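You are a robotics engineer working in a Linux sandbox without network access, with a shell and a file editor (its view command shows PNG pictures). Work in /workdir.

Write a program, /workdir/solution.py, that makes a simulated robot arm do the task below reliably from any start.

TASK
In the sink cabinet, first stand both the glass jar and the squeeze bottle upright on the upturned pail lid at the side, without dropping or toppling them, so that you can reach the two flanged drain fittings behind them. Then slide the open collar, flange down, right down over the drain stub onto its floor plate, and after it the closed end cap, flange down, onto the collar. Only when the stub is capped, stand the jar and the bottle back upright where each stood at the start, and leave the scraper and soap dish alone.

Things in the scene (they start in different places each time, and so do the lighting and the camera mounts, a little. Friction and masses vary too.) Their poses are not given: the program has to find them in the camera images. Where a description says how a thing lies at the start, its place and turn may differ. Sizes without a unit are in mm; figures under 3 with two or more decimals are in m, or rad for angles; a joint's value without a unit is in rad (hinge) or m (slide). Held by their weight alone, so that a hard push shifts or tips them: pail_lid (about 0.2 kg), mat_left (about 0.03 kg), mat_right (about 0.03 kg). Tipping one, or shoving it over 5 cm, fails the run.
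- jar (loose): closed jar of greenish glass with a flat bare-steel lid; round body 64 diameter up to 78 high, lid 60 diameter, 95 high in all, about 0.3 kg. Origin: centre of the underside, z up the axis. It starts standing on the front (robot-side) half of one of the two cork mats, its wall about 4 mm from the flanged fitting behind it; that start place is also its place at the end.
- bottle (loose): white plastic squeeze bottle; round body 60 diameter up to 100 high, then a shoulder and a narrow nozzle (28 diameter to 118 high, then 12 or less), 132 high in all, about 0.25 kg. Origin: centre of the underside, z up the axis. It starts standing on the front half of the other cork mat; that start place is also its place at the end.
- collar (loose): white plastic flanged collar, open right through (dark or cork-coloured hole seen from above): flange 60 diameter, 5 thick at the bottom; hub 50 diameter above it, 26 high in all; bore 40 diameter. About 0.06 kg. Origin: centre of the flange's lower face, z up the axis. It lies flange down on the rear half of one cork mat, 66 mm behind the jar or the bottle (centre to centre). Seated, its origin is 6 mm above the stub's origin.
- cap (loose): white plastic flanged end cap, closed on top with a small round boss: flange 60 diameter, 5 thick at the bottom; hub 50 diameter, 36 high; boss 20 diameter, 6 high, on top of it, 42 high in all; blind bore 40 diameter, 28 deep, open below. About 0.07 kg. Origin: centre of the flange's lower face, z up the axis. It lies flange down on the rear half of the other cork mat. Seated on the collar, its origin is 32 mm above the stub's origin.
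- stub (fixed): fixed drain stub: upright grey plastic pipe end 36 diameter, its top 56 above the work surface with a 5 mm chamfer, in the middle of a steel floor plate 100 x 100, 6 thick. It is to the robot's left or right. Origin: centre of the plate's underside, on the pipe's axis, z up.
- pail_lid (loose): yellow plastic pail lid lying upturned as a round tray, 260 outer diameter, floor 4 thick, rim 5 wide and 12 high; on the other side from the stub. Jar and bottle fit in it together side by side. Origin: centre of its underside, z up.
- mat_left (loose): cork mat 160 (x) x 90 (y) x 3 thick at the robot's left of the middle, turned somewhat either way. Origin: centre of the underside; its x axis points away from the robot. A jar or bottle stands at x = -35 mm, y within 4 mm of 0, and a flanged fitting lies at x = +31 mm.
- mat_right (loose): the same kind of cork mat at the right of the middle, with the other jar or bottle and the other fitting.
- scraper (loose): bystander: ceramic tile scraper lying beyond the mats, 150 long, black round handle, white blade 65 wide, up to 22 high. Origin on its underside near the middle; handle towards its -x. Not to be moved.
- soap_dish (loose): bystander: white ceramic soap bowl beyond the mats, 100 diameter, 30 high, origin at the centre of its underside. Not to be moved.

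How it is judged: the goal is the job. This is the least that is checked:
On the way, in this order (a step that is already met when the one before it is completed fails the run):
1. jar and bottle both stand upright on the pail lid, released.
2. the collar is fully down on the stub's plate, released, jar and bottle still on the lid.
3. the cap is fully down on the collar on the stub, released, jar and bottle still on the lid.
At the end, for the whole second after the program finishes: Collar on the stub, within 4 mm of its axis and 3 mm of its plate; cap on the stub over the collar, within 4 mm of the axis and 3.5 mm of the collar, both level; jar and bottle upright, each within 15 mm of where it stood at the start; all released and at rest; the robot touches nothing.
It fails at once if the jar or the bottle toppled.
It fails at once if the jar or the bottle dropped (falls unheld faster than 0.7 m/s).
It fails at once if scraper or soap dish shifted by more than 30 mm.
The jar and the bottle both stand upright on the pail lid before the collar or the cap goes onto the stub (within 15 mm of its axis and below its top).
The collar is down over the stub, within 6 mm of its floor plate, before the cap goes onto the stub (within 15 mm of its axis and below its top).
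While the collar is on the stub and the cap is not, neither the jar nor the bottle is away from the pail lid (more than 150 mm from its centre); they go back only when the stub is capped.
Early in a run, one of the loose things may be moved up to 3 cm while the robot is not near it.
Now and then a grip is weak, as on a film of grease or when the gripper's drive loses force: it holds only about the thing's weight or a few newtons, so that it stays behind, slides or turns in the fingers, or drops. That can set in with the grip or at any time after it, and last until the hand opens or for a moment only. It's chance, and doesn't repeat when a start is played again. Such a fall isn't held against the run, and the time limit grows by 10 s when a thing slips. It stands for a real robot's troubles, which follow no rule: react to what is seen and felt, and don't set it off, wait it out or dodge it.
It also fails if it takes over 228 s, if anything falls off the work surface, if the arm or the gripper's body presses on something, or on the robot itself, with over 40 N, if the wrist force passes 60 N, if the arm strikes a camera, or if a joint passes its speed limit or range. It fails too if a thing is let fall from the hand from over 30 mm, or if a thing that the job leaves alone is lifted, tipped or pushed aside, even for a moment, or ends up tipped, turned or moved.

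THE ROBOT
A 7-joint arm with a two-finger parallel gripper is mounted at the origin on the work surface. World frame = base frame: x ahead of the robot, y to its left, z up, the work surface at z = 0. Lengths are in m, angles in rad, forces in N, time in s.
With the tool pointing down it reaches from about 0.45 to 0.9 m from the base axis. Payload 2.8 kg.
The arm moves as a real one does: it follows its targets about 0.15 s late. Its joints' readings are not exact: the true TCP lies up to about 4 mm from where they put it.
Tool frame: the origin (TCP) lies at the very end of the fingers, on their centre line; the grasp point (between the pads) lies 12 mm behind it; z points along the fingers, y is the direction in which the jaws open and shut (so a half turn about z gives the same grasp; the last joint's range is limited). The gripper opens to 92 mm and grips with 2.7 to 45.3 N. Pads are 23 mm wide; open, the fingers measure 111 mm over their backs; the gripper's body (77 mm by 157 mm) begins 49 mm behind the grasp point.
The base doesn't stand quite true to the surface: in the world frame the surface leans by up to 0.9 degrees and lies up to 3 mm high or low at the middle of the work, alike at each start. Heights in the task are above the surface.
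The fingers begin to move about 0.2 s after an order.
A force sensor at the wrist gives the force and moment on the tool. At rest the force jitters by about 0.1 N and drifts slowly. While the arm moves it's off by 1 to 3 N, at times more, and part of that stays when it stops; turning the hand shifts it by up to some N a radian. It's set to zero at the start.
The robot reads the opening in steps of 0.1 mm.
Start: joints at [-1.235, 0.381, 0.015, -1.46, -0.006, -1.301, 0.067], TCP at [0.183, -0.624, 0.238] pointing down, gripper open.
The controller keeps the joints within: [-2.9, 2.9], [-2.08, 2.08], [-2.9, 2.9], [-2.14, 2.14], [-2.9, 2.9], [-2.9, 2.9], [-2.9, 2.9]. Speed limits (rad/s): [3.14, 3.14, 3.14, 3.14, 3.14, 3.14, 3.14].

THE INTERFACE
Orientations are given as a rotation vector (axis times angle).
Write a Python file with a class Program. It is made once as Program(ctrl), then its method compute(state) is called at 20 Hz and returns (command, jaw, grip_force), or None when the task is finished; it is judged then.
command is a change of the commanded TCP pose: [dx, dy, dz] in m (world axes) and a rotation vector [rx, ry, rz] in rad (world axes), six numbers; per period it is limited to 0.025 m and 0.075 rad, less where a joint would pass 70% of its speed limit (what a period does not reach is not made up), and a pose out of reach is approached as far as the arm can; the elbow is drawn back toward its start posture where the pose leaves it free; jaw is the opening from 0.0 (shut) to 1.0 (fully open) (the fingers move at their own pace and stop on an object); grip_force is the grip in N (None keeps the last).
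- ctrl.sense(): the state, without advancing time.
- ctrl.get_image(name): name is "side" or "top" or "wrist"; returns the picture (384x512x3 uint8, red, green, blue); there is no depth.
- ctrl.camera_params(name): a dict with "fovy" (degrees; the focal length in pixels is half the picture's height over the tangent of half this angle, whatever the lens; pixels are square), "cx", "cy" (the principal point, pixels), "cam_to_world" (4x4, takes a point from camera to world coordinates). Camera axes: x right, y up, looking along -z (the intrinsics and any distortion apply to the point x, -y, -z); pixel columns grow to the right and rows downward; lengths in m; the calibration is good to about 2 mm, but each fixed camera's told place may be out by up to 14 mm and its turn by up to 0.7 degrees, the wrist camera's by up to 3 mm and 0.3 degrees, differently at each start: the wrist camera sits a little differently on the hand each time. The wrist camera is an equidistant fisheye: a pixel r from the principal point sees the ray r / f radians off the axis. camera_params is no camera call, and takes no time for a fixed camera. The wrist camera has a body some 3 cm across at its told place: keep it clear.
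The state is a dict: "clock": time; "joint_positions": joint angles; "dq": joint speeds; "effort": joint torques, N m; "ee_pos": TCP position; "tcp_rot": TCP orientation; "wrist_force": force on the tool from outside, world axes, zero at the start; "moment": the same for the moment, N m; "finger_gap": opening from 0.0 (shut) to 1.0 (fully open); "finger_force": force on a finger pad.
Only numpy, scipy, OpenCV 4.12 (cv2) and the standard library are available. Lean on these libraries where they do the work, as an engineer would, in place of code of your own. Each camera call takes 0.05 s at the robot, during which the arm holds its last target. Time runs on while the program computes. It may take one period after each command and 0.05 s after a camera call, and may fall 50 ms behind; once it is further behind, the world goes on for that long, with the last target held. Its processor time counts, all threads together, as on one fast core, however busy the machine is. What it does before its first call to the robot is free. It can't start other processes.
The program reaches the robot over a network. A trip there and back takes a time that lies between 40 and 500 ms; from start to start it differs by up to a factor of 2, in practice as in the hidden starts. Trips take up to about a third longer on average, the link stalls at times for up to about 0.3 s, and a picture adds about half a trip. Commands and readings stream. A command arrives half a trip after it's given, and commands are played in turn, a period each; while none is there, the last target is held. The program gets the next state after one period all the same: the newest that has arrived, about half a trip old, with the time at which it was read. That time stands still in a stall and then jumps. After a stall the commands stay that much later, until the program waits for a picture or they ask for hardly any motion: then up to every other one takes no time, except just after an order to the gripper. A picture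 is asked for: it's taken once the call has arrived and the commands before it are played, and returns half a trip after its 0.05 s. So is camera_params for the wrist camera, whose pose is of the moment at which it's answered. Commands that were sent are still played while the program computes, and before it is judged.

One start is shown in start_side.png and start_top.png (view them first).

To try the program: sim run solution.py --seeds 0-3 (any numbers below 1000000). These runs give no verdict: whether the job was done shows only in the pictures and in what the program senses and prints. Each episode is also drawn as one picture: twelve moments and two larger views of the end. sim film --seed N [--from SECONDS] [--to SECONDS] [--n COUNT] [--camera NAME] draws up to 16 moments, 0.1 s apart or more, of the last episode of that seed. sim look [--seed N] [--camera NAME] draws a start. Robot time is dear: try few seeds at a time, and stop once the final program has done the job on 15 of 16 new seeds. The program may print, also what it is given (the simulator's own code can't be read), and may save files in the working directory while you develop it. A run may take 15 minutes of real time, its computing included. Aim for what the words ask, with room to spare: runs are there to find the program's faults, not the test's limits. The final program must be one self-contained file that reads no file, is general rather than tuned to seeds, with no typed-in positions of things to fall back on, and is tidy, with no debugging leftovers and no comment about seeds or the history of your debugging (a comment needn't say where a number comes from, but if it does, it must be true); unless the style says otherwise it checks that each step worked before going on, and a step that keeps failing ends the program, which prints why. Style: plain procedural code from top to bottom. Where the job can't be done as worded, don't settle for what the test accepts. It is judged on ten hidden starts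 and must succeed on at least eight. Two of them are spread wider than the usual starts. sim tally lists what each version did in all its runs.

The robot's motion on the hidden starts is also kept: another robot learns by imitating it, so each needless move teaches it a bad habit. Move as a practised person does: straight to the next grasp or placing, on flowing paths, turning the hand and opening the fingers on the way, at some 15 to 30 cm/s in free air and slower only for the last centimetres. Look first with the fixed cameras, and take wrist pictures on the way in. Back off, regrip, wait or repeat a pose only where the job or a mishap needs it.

View /workdir/start_side.png

View /workdir/start_top.png

```bash
cd /workdir; ls -la; sim --help; sim run --help; sim look --help; sim film --help; nproc; python3 -c "import cv2,scipy,numpy;print(cv2.__version__,scipy.__version__,numpy.__version__)"
```

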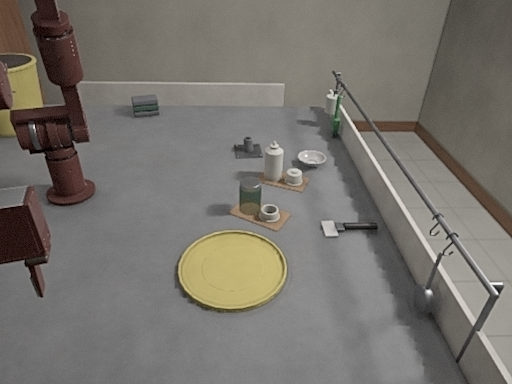

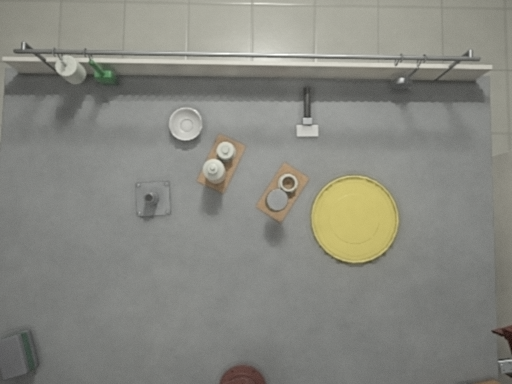

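```text
total 492
drwxr-xr-x  3 agent agent   4096 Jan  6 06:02 .
drwxr-xr-x 23 root  root    4096 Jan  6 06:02 ..
drwxr-xr-x  2 agent agent   4096 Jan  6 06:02 pics
-rw-r--r--  1 agent agent 254347 Jan  1  1970 start_side.png
-rw-r--r--  1 agent agent 231492 Jan  1  1970 start_top.png
usage: sim [-h] {run,look,film,tally} ...

positional arguments:
  {run,look,film,tally}

options:
  -h, --help            show this help message and exit
usage: sim run [-h] [--seeds SEEDS] [--film] program

positional arguments:
  program

options:
  -h, --help     show this help message and exit
  --seeds SEEDS
  --film
usage: sim look [-h] [--seed SEED] [--camera CAMERA]

options:
  -h, --help       show this help message and exit
  --seed SEED
  --camera CAMERA
usage: sim film [-h] [--seed SEED] [--from START] [--to STOP] [--n N]
                [--camera CAMERA]

options:
  -h, --help       show this help message and exit
  --seed SEED
  --from START
  --to STOP
  --n N
  --camera CAMERA
4
4.12.0 1.16.1 2.3.5
```

```bash
cd /workdir; for s in 1 2 3 4 5 6; do sim look --seed $s --camera top; done; sim look --seed 1 --camera wrist;  sim look --seed 1; ls pics; sim tally
```

```text
picture: /workdir/pics/look_1.png
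picture: /workdir/pics/look_2.png
picture: /workdir/pics/look_3.png
picture: /workdir/pics/look_4.png
picture: /workdir/pics/look_5.png
picture: /workdir/pics/look_6.png
picture: /workdir/pics/look_7.png
picture: /workdir/pics/look_8.png
look_1.png
look_2.png
look_3.png
look_4.png
look_5.png
look_6.png
look_7.png
look_8.png
no runs yet
```

```bash
cd /workdir; python3 -c "
import cv2,numpy as np
im=[cv2.imread(f'pics/look_{i}.png') for i in range(1,9)]
print([i.shape for i in im])
cv2.imwrite('m.png',np.vstack([np.hstack(im[0:3]),np.hstack(im[3:6])]))
"
```

View /workdir/m.png

View /workdir/pics/look_7.png

View /workdir/pics/look_8.png

```text
[(384, 512, 3), (384, 512, 3), (384, 512, 3), (384, 512, 3), (384, 512, 3), (384, 512, 3), (384, 512, 3), (384, 512, 3)]
```

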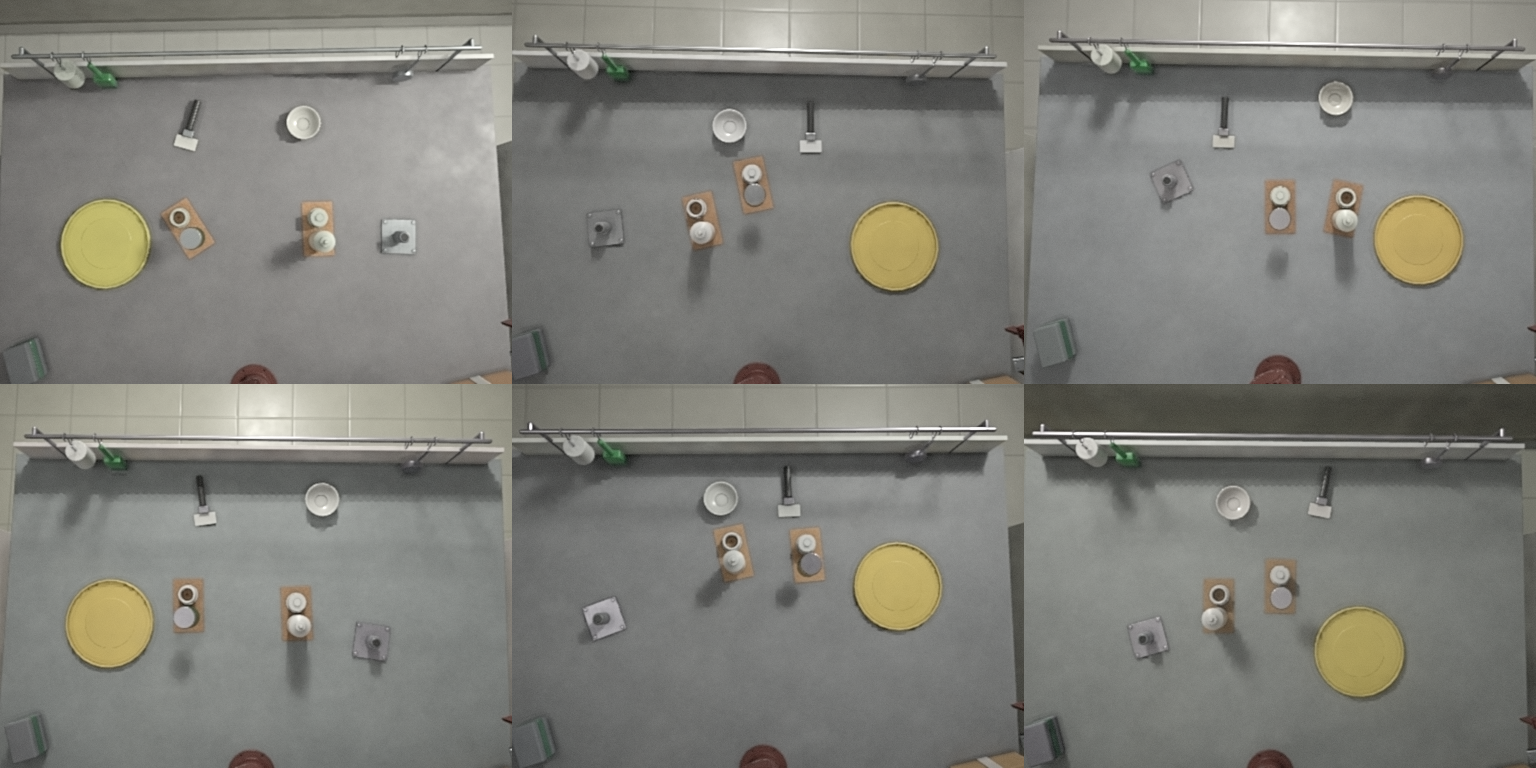

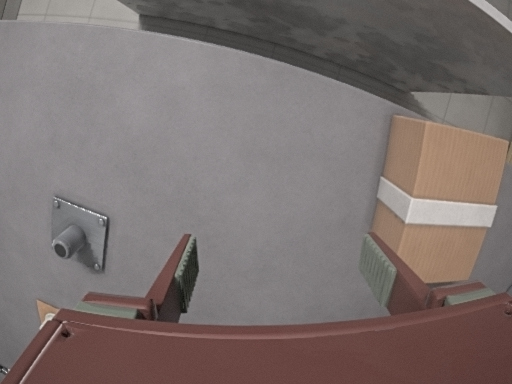

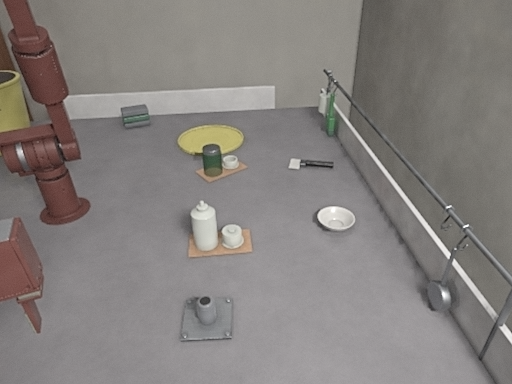

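```bash
cd /workdir; mkdir -p data; cat > probe.py <<'E'
import numpy as np, pickle, time, os
from scipy.spatial.transform import Rotation as R
class Program:
    def __init__(s, ctrl):
        s.c=ctrl
        d={}
        st=ctrl.sense(); print(st)
        for n in ['top','side','wrist']:
            d[n]=(ctrl.get_image(n),ctrl.camera_params(n)); print(n,d[n][1],ctrl.sense()['clock'])
        d['st']=st
        T=np.eye(4);T[:3,:3]=R.from_rotvec(st['tcp_rot']).as_matrix();T[:3,3]=st['ee_pos']
        print(T.round(4)); print((np.linalg.inv(T)@np.array(d['wrist'][1]['cam_to_world'])).round(4))
        k=len([f for f in os.listdir('/workdir/data') if f.startswith('s')])
        pickle.dump(d,open('/workdir/data/s%d_%d.pkl'%(k,os.getpid()),'wb'))
    def compute(s,st):
        return None
E
sim run probe.py --seeds 0-1; ls data
```

```text
seed 0: ran (2.7 s)
  peaks (forces smoothed over 0.04 s; joint_speed as a share of its limit): {'wrist_N': 0.19, 'joint_speed': 0.0}
  printed:
    {'clock': 0.0, 'joint_positions': array([-1.23644608,  0.38371534,  0.01764035, -1.46261313, -0.00310539,
           -1.30080025,  0.06763802]), 'dq': array([-0.00071582, -0.00173331, -0.00067373,  0.00118351,  0.00060969,
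            0.00167545,  0.00023281]), 'effort': array([  0.15585975, -21.00585965,  -0.9387183 ,   9.76847521,
            -0.52296053,  -0.32153395,   0.04859763]), 'ee_pos': array([ 0.18322764, -0.62260065,  0.23519524]), 'tcp_rot': array([-2.50858263,  1.88118125,  0.00411683]), 'wrist_force': array([0., 0., 0.]), 'moment': array([-0.00245803, -0.00158994, -0.00369726]), 'finger_force': 0.0, 'finger_gap': 1.0001091941471936}
    top {'fovy': 48.21027592439253, 'cx': 251.68996908941932, 'cy': 190.50240939953113, 'cam_to_world': array([[-1.30051720e-02,  9.97967821e-01, -6.23786295e-02,
             4.98532213e-01],
           [-9.99878869e-01, -1.24459047e-02,  9.34589661e-03,
             3.66535768e-04],
           [ 8.55054559e-03,  6.24926185e-02,  9.98008798e-01,
             1.26411732e+00],
           [ 0.00000000e+00,  0.00000000e+00,  0.00000000e+00,
             1.00000000e+00]])} 0.2667
    side {'fovy': 53.753562677514125, 'cx': 255.08380292600387, 'cy': 186.06657188814447, 'cam_to_world': array([[ 0.99749655,  0.04097981, -0.05763053,  0.50468553],
           [-0.07057744,  0.52610594, -0.84748532, -0.97480608],
           [-0.00441002,  0.8494311 ,  0.52768112,  0.63837155],
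           [ 0.        ,  0.        ,  0.        ,  1.        ]])} 0.625
    wrist {'fovy': 65.70646984690485, 'cx': 250.6451638801807, 'cy': 191.26662562936093, 'cam_to_world': array([[-0.95985144,  0.26834581,  0.08170517,  0.22265695],
           [-0.28048774, -0.91459003, -0.29129318, -0.69261282],
           [-0.00344057, -0.30251547,  0.95313826,  0.3769009 ],
           [ 0.        ,  0.        ,  0.        ,  1.        ]])} 1.2833
    [[ 0.2801 -0.96    0.0015  0.1832]
     [-0.9599 -0.2801  0.0064 -0.6226]
     [-0.0057 -0.0032 -1.      0.2352]
     [ 0.      0.      0.      1.    ]]
    [[ 4.000e-04  9.549e-01  2.971e-01  7.740e-02]
     [ 1.000e+00 -4.000e-04  1.000e-04 -1.870e-02]
     [ 2.000e-04  2.971e-01 -9.549e-01 -1.421e-01]
     [ 0.000e+00  0.000e+00  0.000e+00  1.000e+00]]
seed 1: ran (2.79 s)
  peaks (forces smoothed over 0.04 s; joint_speed as a share of its limit): {'wrist_N': 0.19, 'joint_speed': 0.0}
  printed:
    {'clock': 0.0, 'joint_positions': array([-1.2364399 ,  0.383721  ,  0.01763172, -1.46261929, -0.00310364,
           -1.3007839 ,  0.0676258 ]), 'dq': array([-0.00055506, -0.00132504,  0.0014237 ,  0.00213456,  0.00074769,
            0.00084097,  0.00054777]), 'effort': array([  0.16292223, -20.95330808,  -0.91345484,   9.831032  ,
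            -0.47614825,  -0.30135046,   0.04777481]), 'ee_pos': array([ 0.1832277 , -0.62260245,  0.23518893]), 'tcp_rot': array([-2.50859487,  1.88117099,  0.00411211]), 'wrist_force': array([0., 0., 0.]), 'moment': array([ 0.00364849, -0.00834759,  0.00246972]), 'finger_force': 0.0, 'finger_gap': 1.0001091941471936}
    top {'fovy': 48.21027592439253, 'cx': 251.68996908941932, 'cy': 190.50240939953113, 'cam_to_world': array([[-1.98955394e-02,  9.97189736e-01, -7.22274040e-02,
             4.71238262e-01],
           [-9.99801924e-01, -1.98817928e-02,  9.09333172e-04,
             1.40655903e-02],
           [-5.29232579e-04,  7.22311892e-02,  9.97387776e-01,
             1.27892312e+00],
           [ 0.00000000e+00,  0.00000000e+00,  0.00000000e+00,
             1.00000000e+00]])} 0.2833
    side {'fovy': 53.753562677514125, 'cx': 255.08380292600387, 'cy': 186.06657188814447, 'cam_to_world': array([[ 0.9951809 ,  0.07773094, -0.05977359,  0.50458584],
           [-0.09235131,  0.53811402, -0.83779743, -0.96119799],
           [-0.03295778,  0.83928017,  0.54269935,  0.65365448],
           [ 0.        ,  0.        ,  0.        ,  1.        ]])} 0.625
    wrist {'fovy': 65.70646984690485, 'cx': 250.6451638801807, 'cy': 191.26662562936093, 'cam_to_world': array([[-0.95985155,  0.26834563,  0.08170449,  0.22265956],
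           [-0.28048736, -0.91459057, -0.29129184, -0.69261262],
           [-0.00344074, -0.302514  ,  0.95313873,  0.3769025 ],
           [ 0.        ,  0.        ,  0.        ,  1.        ]])} 1.3833
    [[ 0.2801 -0.96    0.0015  0.1832]
     [-0.9599 -0.2801  0.0064 -0.6226]
     [-0.0057 -0.0032 -1.      0.2352]
     [ 0.      0.      0.      1.    ]]
    [[ 4.000e-04  9.549e-01  2.971e-01  7.740e-02]
     [ 1.000e+00 -4.000e-04  1.000e-04 -1.870e-02]
     [ 2.000e-04  2.971e-01 -9.549e-01 -1.421e-01]
     [ 0.000e+00  0.000e+00  0.000e+00  1.000e+00]]
2 run
s0_1341.pkl
s1_1340.pkl
```

```bash
cd /workdir; rm data/*; cat > probe.py <<'E'
import numpy as np, pickle, os
class Program:
    def __init__(s, ctrl):
        d={}
        for n in ['top','side']:
            d[n]=(ctrl.get_image(n),ctrl.camera_params(n))
        f='/workdir/data/tmp_%d.pkl'%int(d['top'][0].astype(int).sum())
        pickle.dump(d,open(f,'wb')); print('FILE',f,ctrl.sense()['clock'],ctrl.sense()['ee_pos'])
    def compute(s,st):
        return None
E
sim run probe.py --seeds 0-23 > log.txt; awk '/^seed/{s=$2; sub(":","",s)} /FILE/{print "mv",$2,"data/start_" s ".pkl"}' log.txt | sh; grep FILE log.txt | cut -d' ' -f7-; python3 -c "
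import cv2,numpy as np,pickle
im=[pickle.load(open(f'data/start_{i}.pkl','rb'))['top'][0][60:330,40:470,::-1] for i in range(7,23)]
cv2.imwrite('m.png',np.vstack([np.hstack(im[4*i:4*i+4]) for i in range(4)]))
"
```

View /workdir/m.png

```text
0.625 [ 0.18320324 -0.62257979  0.23522225]
0.625 [ 0.18320267 -0.62258903  0.23523047]
0.7167 [ 0.18319736 -0.62258105  0.23522349]
0.7333 [ 0.18320552 -0.6225867   0.2352247 ]
0.7583 [ 0.18319689 -0.62258453  0.23522288]
0.9667 [ 0.18320079 -0.6225844   0.23522385]
0.525 [ 0.18319307 -0.62258642  0.23523141]
0.9917 [ 0.18320448 -0.62258251  0.23522403]
0.9833 [ 0.18320116 -0.62258717  0.23522771]
0.65 [ 0.18321027 -0.62257977  0.23522145]
0.9083 [ 0.18320897 -0.62258407  0.23521972]
0.5833 [ 0.18320734 -0.62257995  0.23522833]
0.7167 [ 0.18321376 -0.62258266  0.23522765]
0.6167 [ 0.183205   -0.62258178  0.23523081]
0.6417 [ 0.18321187 -0.62258311  0.23522347]
0.8083 [ 0.18320765 -0.62257636  0.23521959]
0.8333 [ 0.18320512 -0.62257609  0.23522166]
0.6083 [ 0.18319976 -0.62258945  0.23523415]
0.825 [ 0.18320941 -0.62258565  0.23522498]
0.8833 [ 0.18320309 -0.62258615  0.23522839]
0.725 [ 0.18320508 -0.62258197  0.2352177 ]
0.6167 [ 0.18320083 -0.62258437  0.23522727]
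0.7917 [ 0.18319249 -0.6225819   0.23522836]
0.75 [ 0.1832057  -0.62257974  0.23522676]
```

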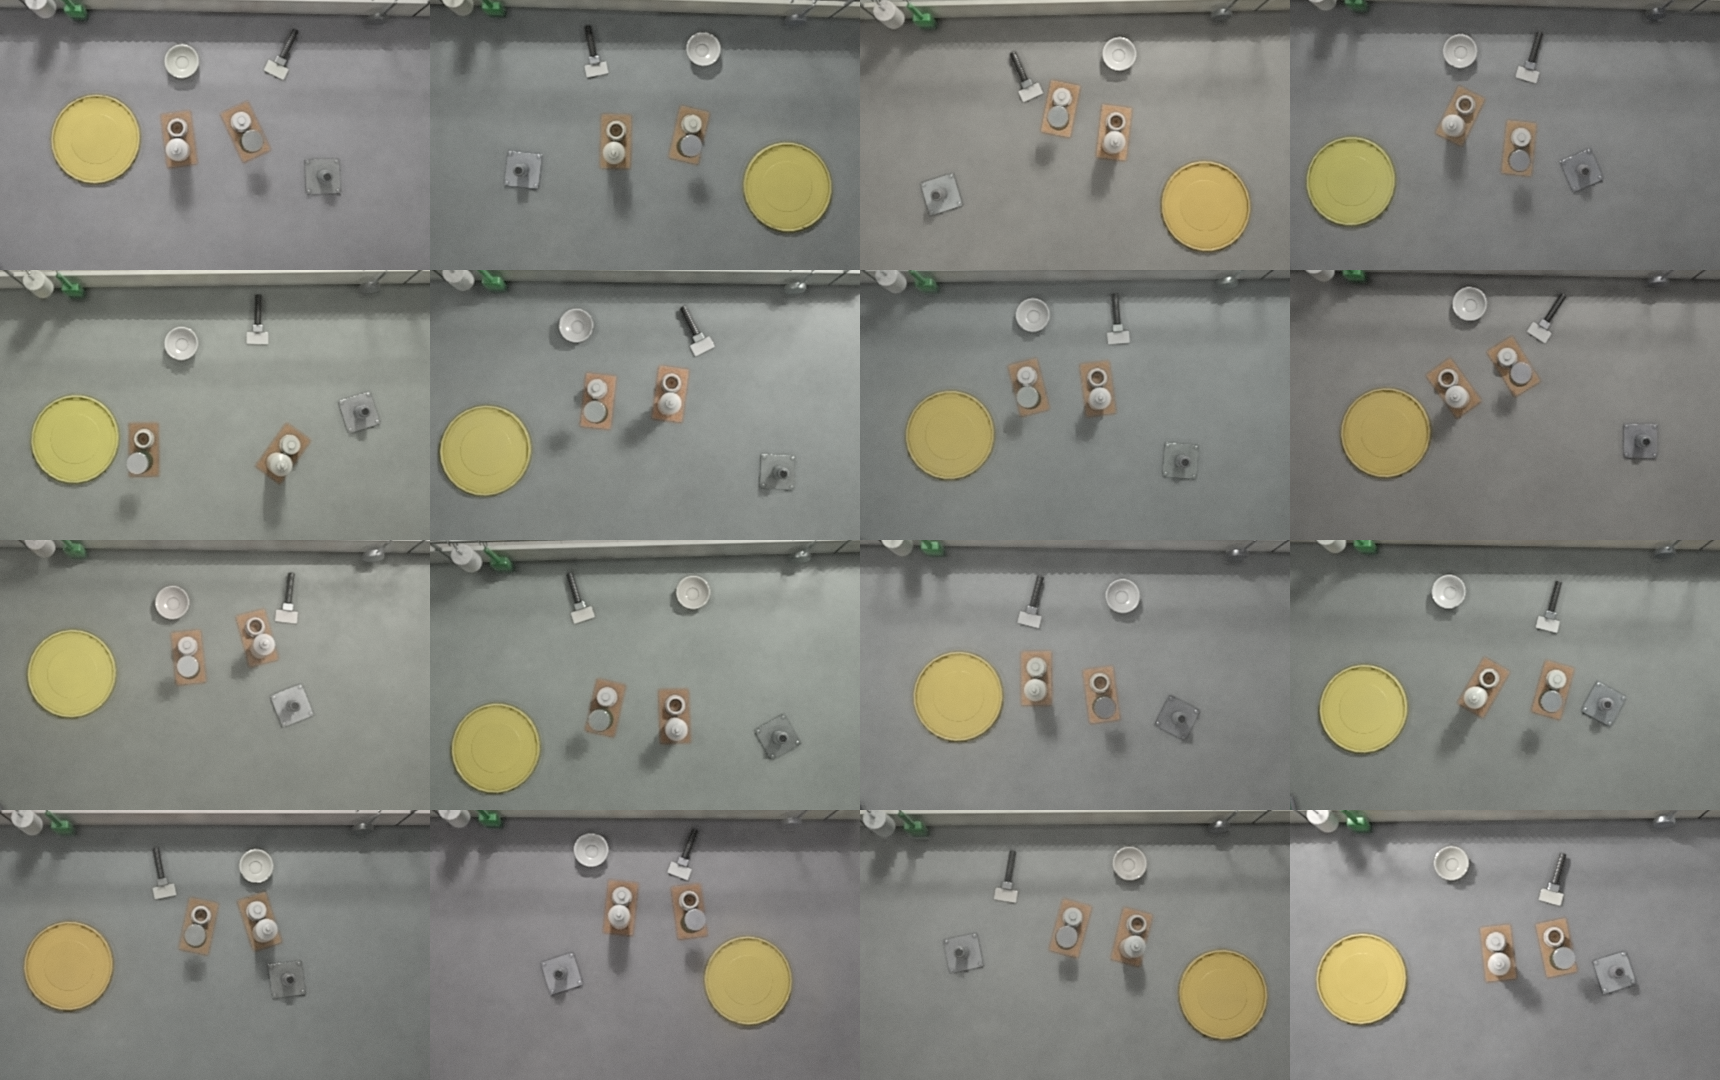

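```bash
cd /workdir; cat > p_cam.py <<'E'
import cv2
import numpy as np
from scipy.ndimage import map_coordinates
from scipy.optimize import least_squares
from scipy.spatial.transform import Rotation

# ---------------------------------------------------------------- pictures

def make_view(image, params, cam_to_world, fisheye):
    """A picture together with all that is needed to project into it."""
    return dict(image=image.astype(np.float32), pose=np.asarray(cam_to_world), fisheye=fisheye,
                focal=image.shape[0] / 2 / np.tan(np.radians(params["fovy"]) / 2),
                centre=np.array([params["cx"], params["cy"]]))


def fixed_view(ctrl, name):
    params = ctrl.camera_params(name)
    return make_view(ctrl.get_image(name), params, params["cam_to_world"], False)


def project(view, points):
    """World points (..., 3) to pixels (..., 2)."""
    local = (points - view["pose"][:3, 3]) @ view["pose"][:3, :3] * [1, -1, -1]
    if view["fisheye"]:
        off_axis = np.maximum(np.hypot(local[..., 0], local[..., 1]), 1e-9)
        scale = np.arctan2(off_axis, local[..., 2]) / off_axis
    else:
        scale = 1 / local[..., 2]
    return view["centre"] + view["focal"] * scale[..., None] * local[..., :2]


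def sample(image, pixels):
    """Bilinear samples of an image at pixels (rows, columns, 2)."""
    return cv2.remap(image, pixels.astype(np.float32), None, cv2.INTER_LINEAR,
                     borderMode=cv2.BORDER_REPLICATE)


def heading(angle):
    return np.array([np.cos(angle), np.sin(angle), 0.0])


def azimuth(point):
    return np.arctan2(point[1], point[0])


def span(a, b):
    """Horizontal distance."""
    return float(np.hypot(a[0] - b[0], a[1] - b[1]))

E
cat > p_survey.py <<'E'

# ---------------------------------------------------------------- survey with the fixed cameras

CELL = 0.003
PLAN = np.stack(np.meshgrid(np.arange(0.15, 0.96, CELL), np.arange(-0.68, 0.68, CELL), indexing="ij"), -1)


def plan_view(view, height):
    """The picture redrawn on the horizontal plane at this height, over the PLAN grid."""
    return sample(view["image"], project(view, np.dstack([PLAN, np.full(PLAN.shape[:2], height)])))


def kernel_axes(reach, angle=0.0):
    """Coordinates of a square filter kernel's cells along turned axes."""
    steps = np.arange(-round(reach / CELL), round(reach / CELL) + 1) * CELL
    x, y = np.meshgrid(steps, steps, indexing="ij")
    return x * np.cos(angle) + y * np.sin(angle), y * np.cos(angle) - x * np.sin(angle)


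def correlate(image, kernel):
    return cv2.filter2D(image.astype(np.float32), -1, kernel.astype(np.float32), borderType=cv2.BORDER_CONSTANT)


def peak(score):
    cell = np.unravel_index(np.argmax(score), score.shape)
    return cell, np.append(PLAN[cell], 0.0)


def plan_distance(point):
    return np.hypot(PLAN[..., 0] - point[0], PLAN[..., 1] - point[1])


def colour_masks(plan):
    """Yellow and cork-coloured cells, judged against the grey of the work surface."""
    red, green, blue = np.moveaxis(plan / np.median(plan.reshape(-1, 3), axis=0), -1, 0)
    warm = red - blue > 0.2 * red
    yellowish = green - blue > 0.58 * (red - blue)
    return warm & yellowish, warm & ~yellowish


def find_lid(top):
    yellow, _ = colour_masks(plan_view(top, LID_RIM))
    radius = np.hypot(*kernel_axes(0.15))
    disc = radius < LID_RADIUS
    score = correlate(yellow, (disc - 1.0 * (~disc & (radius < 0.15))) / disc.sum())
    cell, centre = peak(score)
    require(score[cell] > 0.6, "the pail lid is not in view")
    return centre


def find_mats(top, lid):
    """Centre and turn of both mats: the rectangles that hold the most cork."""
    _, cork = colour_masks(plan_view(top, MAT_THICKNESS))
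    cork &= plan_distance(lid) > LID_RADIUS + 0.004
    angles = np.radians(np.arange(-60, 61, 4))
    scores = []
    for angle in angles:
        x, y = np.abs(kernel_axes(0.11, angle))
        outside = np.maximum(x - 0.080, y - 0.045)
        kernel = np.clip(-outside / CELL, -1, 1) * (outside < 0.012)
        scores.append(correlate(cork, kernel) / (outside < 0).sum())
    turn, score = angles[np.argmax(scores, axis=0)], np.max(scores, axis=0)
    score[(plan_distance([0, 0]) < 0.35) | (np.abs(PLAN[..., 1]) > 0.45)] = 0
    mats = []
    for _ in range(2):
        cell, centre = peak(score)
        require(score[cell] > 0.15, "a cork mat is not in view")
        mats.append((centre, turn[cell]))
        score[plan_distance(centre) < 0.09] = 0
    return mats


def find_stub(top, lid, mats):
    """A square outline with the dark mouth of a pipe over its middle, across from the lid."""
    grey = np.log(plan_view(top, PLATE_THICKNESS).mean(axis=2) + 10)
    slope_x, slope_y = np.gradient(grey)
    outline = np.zeros_like(grey)
    for angle in np.radians(np.arange(0, 90, 5)):
        sides = []
        for turn in (angle, angle + np.pi / 2):
            edge = np.minimum(np.abs(slope_x * np.cos(turn) + slope_y * np.sin(turn)), 0.06)
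            x, y = kernel_axes(0.075, turn)
            kernel = np.exp(-((np.abs(x) - 0.05) / CELL) ** 2) * (np.abs(y) < 0.045)
            sides.append(correlate(edge, kernel / kernel.sum()))
        outline = np.maximum(outline, np.minimum(*sides))
    mouth = np.log(plan_view(top, STUB_HEIGHT).mean(axis=2) + 10)
    dark = cv2.GaussianBlur(mouth, (0, 0), 6) - cv2.GaussianBlur(mouth, (0, 0), 2)
    score = outline * np.clip(cv2.dilate(dark, np.ones((3, 3))), 0, 0.25)
    score[(PLAN[..., 1] * lid[1] > 0) | (plan_distance([0, 0]) < 0.38) | (PLAN[..., 0] > 0.82)] = 0
    for centre, _ in mats:
        score[plan_distance(centre) < 0.09] = 0
    cell, centre = peak(score)
    require(score[cell] > 0.002, "the drain stub is not in view")
    return centre


def brightness(view, centre, radius):
    """Median grey value over a horizontal disc."""
    x, y = np.meshgrid(*[np.linspace(-0.7, 0.7, 7) * radius] * 2)
    return np.median(sample(view["image"], project(view, centre + np.dstack([x, y, 0 * x]))).mean(axis=2))


def survey(top, side):
    """Rough places of everything that the job handles."""
    lid = find_lid(top)
    mats = find_mats(top, lid)
    places = dict(lid=lid, stub=find_stub(top, lid, mats))
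    fronts = [centre - 0.035 * heading(turn) + MAT_THICKNESS * UP for centre, turn in mats]
    rears = [centre + 0.031 * heading(turn) + MAT_THICKNESS * UP for centre, turn in mats]
    places["jar"], places["bottle"] = sorted(
        fronts, key=lambda p: brightness(top, p + 0.095 * UP, 0.025) + brightness(side, p + 0.06 * UP, 0.025))
    places["collar"], places["cap"] = sorted(rears, key=lambda p: brightness(top, p + 0.026 * UP, 0.015))
    return places
E
cat > p_const.py <<'E'
UP = np.array([0.0, 0.0, 1.0])
LID_RADIUS, LID_RIM, LID_FLOOR = 0.130, 0.012, 0.004
MAT_THICKNESS = 0.003
PLATE_THICKNESS, STUB_HEIGHT = 0.006, 0.056
def require(c,m):
    if not c: raise RuntimeError(m)
E
cat p_cam.py p_const.py p_survey.py > lib0.py
cat > t_survey.py <<'E'
from lib0 import *
import pickle,time
out=[];so=[]
for i in range(24):
    d=pickle.load(open(f'data/start_{i}.pkl','rb'))
    top,side=[make_view(d[n][0],d[n][1],d[n][1]['cam_to_world'],False) for n in('top','side')]
    t=time.process_time();P=survey(top,side);t=time.process_time()-t
    print(i,round(t,2),{k:(v[:2]*1000).round().astype(int).tolist() for k,v in P.items()},'r',round(span(P['lid'],[0,0]),2),round(span(P['stub'],[0,0]),2),
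      [int(brightness(v,P[k]+h*UP,r)) for v,h,r,ks in((top,.095,.025,('jar','bottle')),(side,.06,.025,('jar','bottle')),(top,.026,.015,('collar','cap'))) for k in ks])
    im=d['top'][0][...,::-1].copy()
    for k,h,c in(('lid',0,(0,0,0)),('stub',.056,(0,0,255)),('jar',.095,(0,255,0)),('bottle',.13,(255,0,0)),('collar',.026,(0,255,255)),('cap',.04,(255,0,255))):
        cv2.circle(im,tuple(project(top,P[k]+h*UP).round().astype(int)),2,c,-1)
    out.append(im[110:310,50:460])
cv2.imwrite('m.png',np.vstack([np.hstack(out[4*i:4*i+4]) for i in range(6)]))
E
python3 t_survey.py
```

View /workdir/m.png

```text
0 1.19 {'lid': [426, -323], 'stub': [402, 412], 'jar': [494, -6], 'bottle': [406, 158], 'collar': [472, 167], 'cap': [552, 25]} r 0.53 0.58 [158, 184, 68, 150, 78, 197]
1 1.18 {'lid': [414, 448], 'stub': [420, -416], 'jar': [426, 186], 'bottle': [412, -179], 'collar': [482, 221], 'cap': [478, -179]} r 0.61 0.59 [155, 173, 94, 204, 86, 192]
2 1.06 {'lid': [417, -404], 'stub': [465, 460], 'jar': [566, 18], 'bottle': [455, 165], 'collar': [519, 178], 'cap': [630, 31]} r 0.58 0.65 [128, 173, 80, 146, 111, 183]
3 1.24 {'lid': [411, -422], 'stub': [576, 325], 'jar': [469, -5], 'bottle': [470, -187], 'collar': [534, -200], 'cap': [535, -5]} r 0.59 0.66 [154, 184, 73, 116, 70, 189]
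4 1.09 {'lid': [423, 430], 'stub': [378, -338], 'jar': [442, 199], 'bottle': [421, -122], 'collar': [508, 199], 'cap': [487, -122]} r 0.6 0.51 [169, 176, 73, 104, 70, 188]
5 1.09 {'lid': [516, -401], 'stub': [444, 460], 'jar': [583, -139], 'bottle': [593, 75], 'collar': [657, 88], 'cap': [649, -135]} r 0.65 0.64 [121, 166, 79, 189, 69, 181]
6 1.01 {'lid': [348, -269], 'stub': [384, 355], 'jar': [505, -32], 'bottle': [445, 151], 'collar': [511, 151], 'cap': [571, -32]} r 0.44 0.52 [145, 156, 53, 83, 68, 167]
7 1.14 {'lid': [531, 352], 'stub': [447, -311], 'jar': [539, -102], 'bottle': [509, 99], 'collar': [573, 112], 'cap': [597, -71]} r 0.64 0.54 [143, 185, 75, 152, 77, 198]
8 1.04 {'lid': [408, -464], 'stub': [447, 322], 'jar': [527, -157], 'bottle': [502, 52], 'collar': [568, 52], 'cap': [591, -170]} r 0.62 0.55 [135, 159, 104, 113, 65, 170]
9 1.14 {'lid': [348, -389], 'stub': [411, 391], 'jar': [620, 38], 'bottle': [544, -123], 'collar': [610, -132], 'cap': [684, 25]} r 0.52 0.57 [153, 177, 112, 170, 76, 191]
10 1.11 {'lid': [384, 433], 'stub': [432, -251], 'jar': [460, -60], 'bottle': [556, 129], 'collar': [616, 102], 'cap': [526, -64]} r 0.58 0.5 [124, 162, 77, 132, 80, 171]
11 1.23 {'lid': [447, 418], 'stub': [525, -431], 'jar': [382, 214], 'bottle': [374, -179], 'collar': [448, 214], 'cap': [427, -218]} r 0.61 0.68 [168, 173, 77, 126, 70, 186]
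12 1.11 {'lid': [426, 451], 'stub': [363, -404], 'jar': [535, 129], 'bottle': [559, -81], 'collar': [625, -90], 'cap': [601, 125]} r 0.62 0.54 [155, 188, 68, 187, 80, 189]
13 1.16 {'lid': [477, 373], 'stub': [399, -314], 'jar': [587, 129], 'bottle': [580, -76], 'collar': [646, -67], 'cap': [651, 148]} r 0.61 0.51 [147, 169, 65, 155, 77, 170]
14 1.1 {'lid': [441, 340], 'stub': [441, -416], 'jar': [621, -51], 'bottle': [554, 124], 'collar': [607, 163], 'cap': [677, -16]} r 0.56 0.61 [144, 173, 109, 161, 65, 174]
15 1.15 {'lid': [543, 433], 'stub': [462, -224], 'jar': [565, 83], 'bottle': [629, -126], 'collar': [693, -107], 'cap': [631, 92]} r 0.69 0.51 [182, 186, 76, 149, 94, 188]
16 1.07 {'lid': [354, 436], 'stub': [369, -398], 'jar': [434, 119], 'bottle': [403, -92], 'collar': [469, -92], 'cap': [498, 106]} r 0.56 0.54 [135, 176, 58, 134, 70, 177]
17 1.16 {'lid': [465, 355], 'stub': [417, -284], 'jar': [442, -67], 'bottle': [487, 130], 'collar': [508, -58], 'cap': [553, 130]} r 0.59 0.5 [117, 167, 83, 107, 88, 178]
18 1.07 {'lid': [429, 424], 'stub': [462, -290], 'jar': [467, -124], 'bottle': [470, 86], 'collar': [528, 55], 'cap': [531, -143]} r 0.6 0.55 [144, 180, 73, 178, 70, 194]
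19 1.21 {'lid': [510, 418], 'stub': [477, -227], 'jar': [596, 44], 'bottle': [611, -153], 'collar': [660, 31], 'cap': [675, -134]} r 0.66 0.53 [143, 166, 82, 107, 69, 183]
20 1.08 {'lid': [432, -353], 'stub': [456, 208], 'jar': [610, -178], 'bottle': [619, 39], 'collar': [676, -169], 'cap': [685, 30]} r 0.56 0.5 [152, 170, 64, 118, 61, 182]
21 1.25 {'lid': [420, -455], 'stub': [561, 313], 'jar': [596, 5], 'bottle': [566, -178], 'collar': [630, -197], 'cap': [660, -14]} r 0.62 0.64 [143, 162, 111, 163, 105, 169]
22 1.05 {'lid': [456, 415], 'stub': [468, -320], 'jar': [508, -157], 'bottle': [493, 17], 'collar': [574, -148], 'cap': [559, 21]} r 0.62 0.57 [161, 197, 70, 111, 83, 203]
23 1.03 {'lid': [465, 391], 'stub': [420, -368], 'jar': [483, -173], 'bottle': [526, 12], 'collar': [545, -196], 'cap': [586, -15]} r 0.61 0.56 [148, 176, 75, 136, 80, 191]
```

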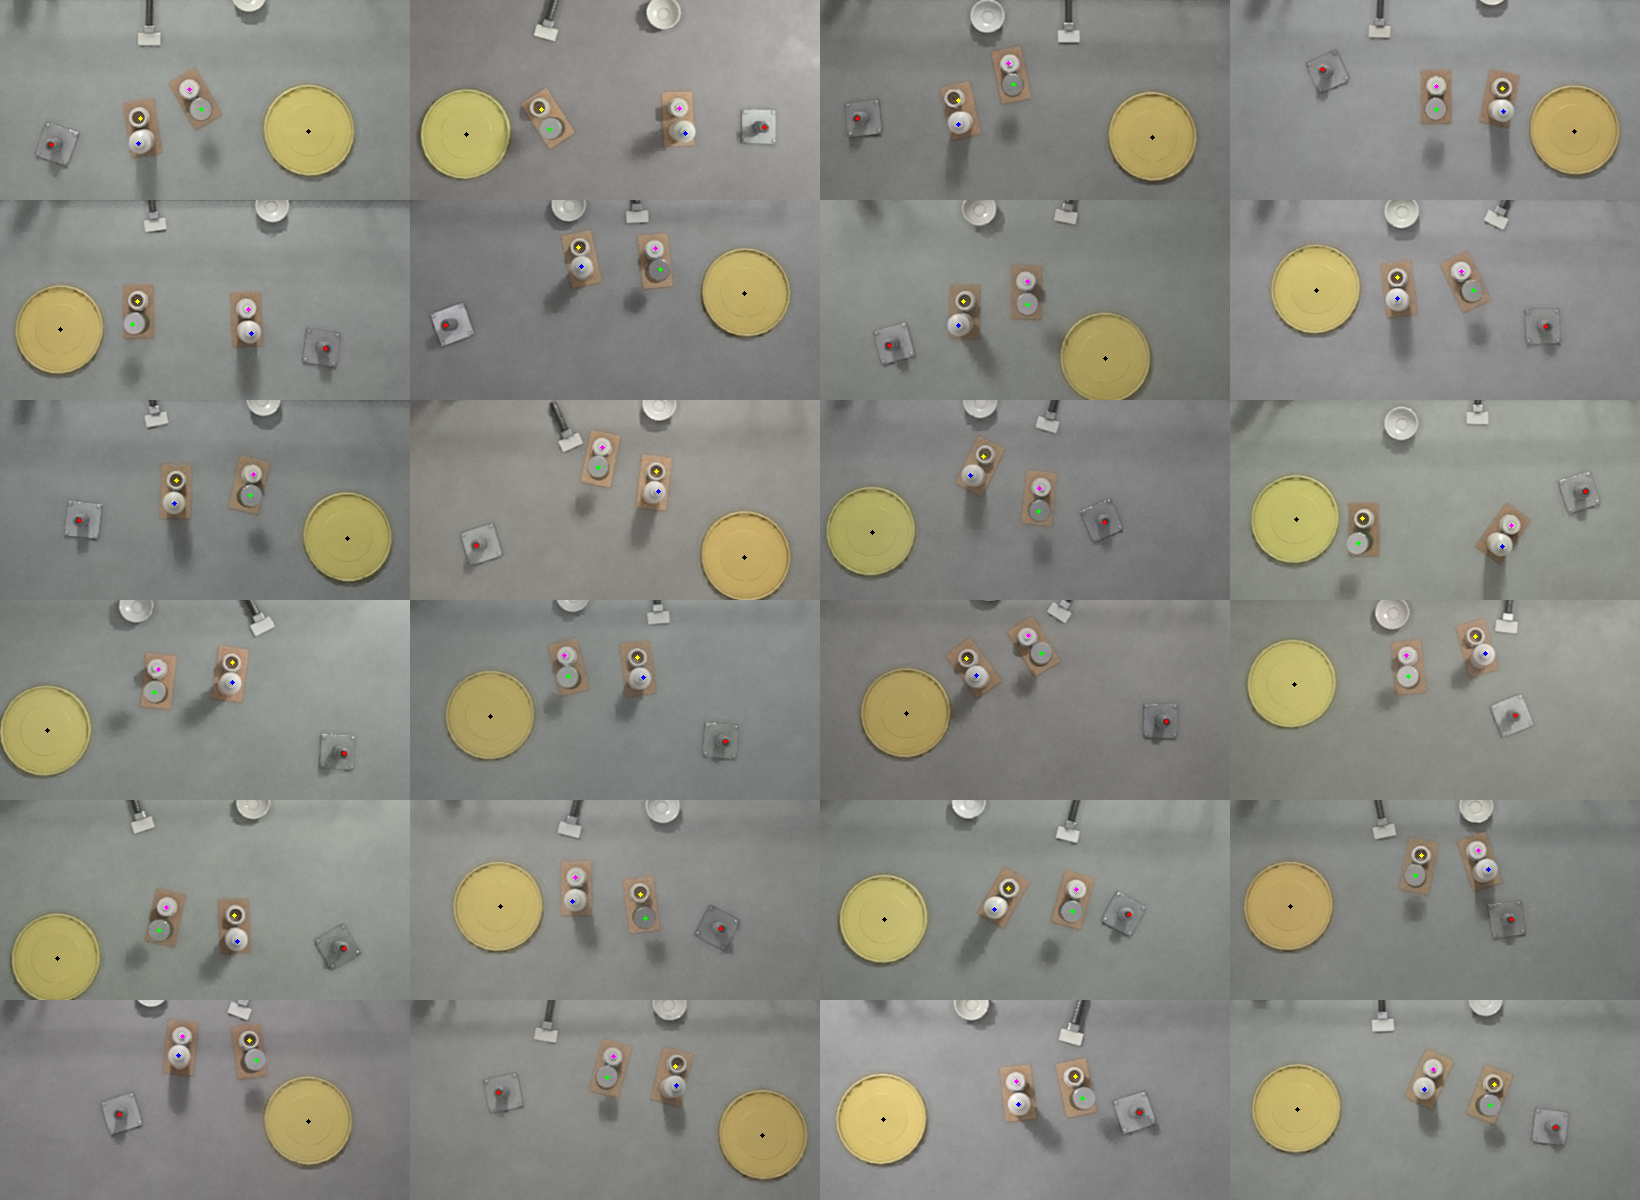

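```bash
cd /workdir; cat > p_probe.py <<'E'
import pickle
def down(yaw):
    return Rotation.from_euler("z",yaw)*Rotation.from_euler("x",np.pi)
class Program:
    def __init__(s,ctrl):
        s.c=ctrl; s.g=s.job(); s.log=[]; s.pics=[]
    def compute(s,st):
        s.st=st; s.log.append((dict(st),getattr(s,'p',None)))
        return next(s.g,None)
    def go(s,p,yaw,v=0.25):
        p0,r0=s.p.copy(),s.r
        n=int(max(np.linalg.norm(p-p0)/v*1.5,0.6)*20)
        dr=(down(yaw)*r0.inv()).as_rotvec()
        for i in range(1,n+1):
            u=i/n;u=u*u*(3-2*u)
            q=p0+u*(p-p0); r=Rotation.from_rotvec(dr*u)*r0
            c=np.r_[q-s.p,(r*s.r.inv()).as_rotvec()]; s.p,s.r=q,r
            yield c,1.0,None
    def pic(s,tag,w=6):
        for i in range(w): yield np.zeros(6),1.0,None
        t0=s.st['clock']
        im=s.c.get_image('wrist'); st=s.c.sense(); pr=s.c.camera_params('wrist')
        s.pics.append((tag,im,pr,st)); print(tag,round(t0,2),st['clock'],(st['ee_pos']-s.p).round(4),st['joint_positions'].round(2),st['wrist_force'].round(1))
    def job(s):
        top,side=fixed_view(s.c,'top'),fixed_view(s.c,'side')
        P=survey(top,side); s.p=s.st['ee_pos'].copy(); s.r=Rotation.from_rotvec(s.st['tcp_rot'])
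        for k in sorted(['lid','jar','bottle','stub'],key=lambda k:P[k][1]):
            a=azimuth(P[k])
            if k=='lid':
                yield from s.go(P[k]+0.19*UP,a); yield from s.pic(k)
            elif k=='stub':
                yield from s.go(P[k]+0.19*UP,a); yield from s.pic(k)
                yield from s.go(P[k]+0.09*UP-0.04*heading(a),a); yield from s.pic(k)
                yield from s.go(P[k]+0.19*UP,a)
            else:
                yield from s.go(P[k]+0.18*UP,a); yield from s.pic(k)
        pickle.dump(dict(P=P,pics=s.pics,log=s.log,top=s.c.get_image('top'),top0=top),open('/workdir/data/tour_%d.pkl'%int(top['image'].sum()),'wb')); print('FILE','/workdir/data/tour_%d.pkl'%int(top['image'].sum()))
E
cat lib0.py p_probe.py > probe.py; sim run probe.py --seeds 0,11 | tee log.txt;  awk '/^seed/{s=$2; sub(":","",s)} /FILE/{print "mv",$2,"data/tour_" s ".pkl"}' log.txt | sh; ls data | grep tour
```

```text
seed 0: ran (15.43 s, 0.23 s of it while the program computed)
  peaks (forces smoothed over 0.04 s; joint_speed as a share of its limit): {'wrist_N': 1.27, 'joint_speed': 0.18}
  printed:
    lid 3.48 3.875 [-0.0034 -0.0026  0.0023] [-0.7   0.17  0.14 -1.83 -0.03 -1.14  0.1 ] [-1.9 -0.2  0.1]
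    jar 6.32 6.7167 [-0.0005 -0.0023  0.0033] [-0.13  0.09  0.21 -1.94 -0.03 -1.11  0.11] [-3.5 -1.8  0.3]
    bottle 8.4 8.7833 [-0.0022 -0.0021  0.0027] [ 0.26 -0.03  0.21 -2.07  0.   -1.1   0.09] [-3.3 -2.6 -0.2]
    stub 10.85 11.25 [ 0.0005 -0.0025  0.0034] [ 0.66  0.23  0.25 -1.76 -0.07 -1.16  0.13] [-3.8 -4.2 -0.1]
    stub 12.39 12.7917 [-0.0009 -0.0009  0.0035] [ 0.75  0.28  0.15 -1.94 -0.06 -0.93  0.12] [-3.6 -3.7  0.1]
    FILE /workdir/data/tour_82226744.pkl
seed 11: ran (16.32 s, 0.23 s of it while the program computed)
  peaks (forces smoothed over 0.04 s; joint_speed as a share of its limit): {'wrist_N': 1.15, 'joint_speed': 0.33}
  printed:
    stub 3.48 4.0417 [-0.002  -0.0028  0.0034] [-0.75  0.44  0.16 -1.47 -0.08 -1.23  0.11] [0.6 0.1 0.3]
    stub 5.17 5.5833 [-0.0005 -0.0013  0.0038] [-0.7   0.46  0.1  -1.66 -0.06 -1.01  0.11] [ 0.2 -0.1  0.4]
    bottle 8.43 8.8583 [-0.0017 -0.0025  0.0033] [-0.38 -0.05  0.03 -2.08 -0.   -1.1   0.1 ] [ 0.7 -0.3  0.5]
    jar 11.73 12.1417 [-0.0006 -0.0012  0.0033] [ 0.58 -0.    0.02 -2.04 -0.   -1.1   0.1 ] [1.2 0.9 0.7]
    lid 13.91 14.2917 [-0.0007 -0.0009  0.0034] [ 0.73  0.32  0.11 -1.64 -0.04 -1.18  0.1 ] [0.9 1.2 0.6]
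    FILE /workdir/data/tour_82167376.pkl
seed 0 drawn, picture: /workdir/pics/film_28_0.png
seed 11 drawn, picture: /workdir/pics/film_28_11.png
2 run
tour_0.pkl
tour_11.pkl
```

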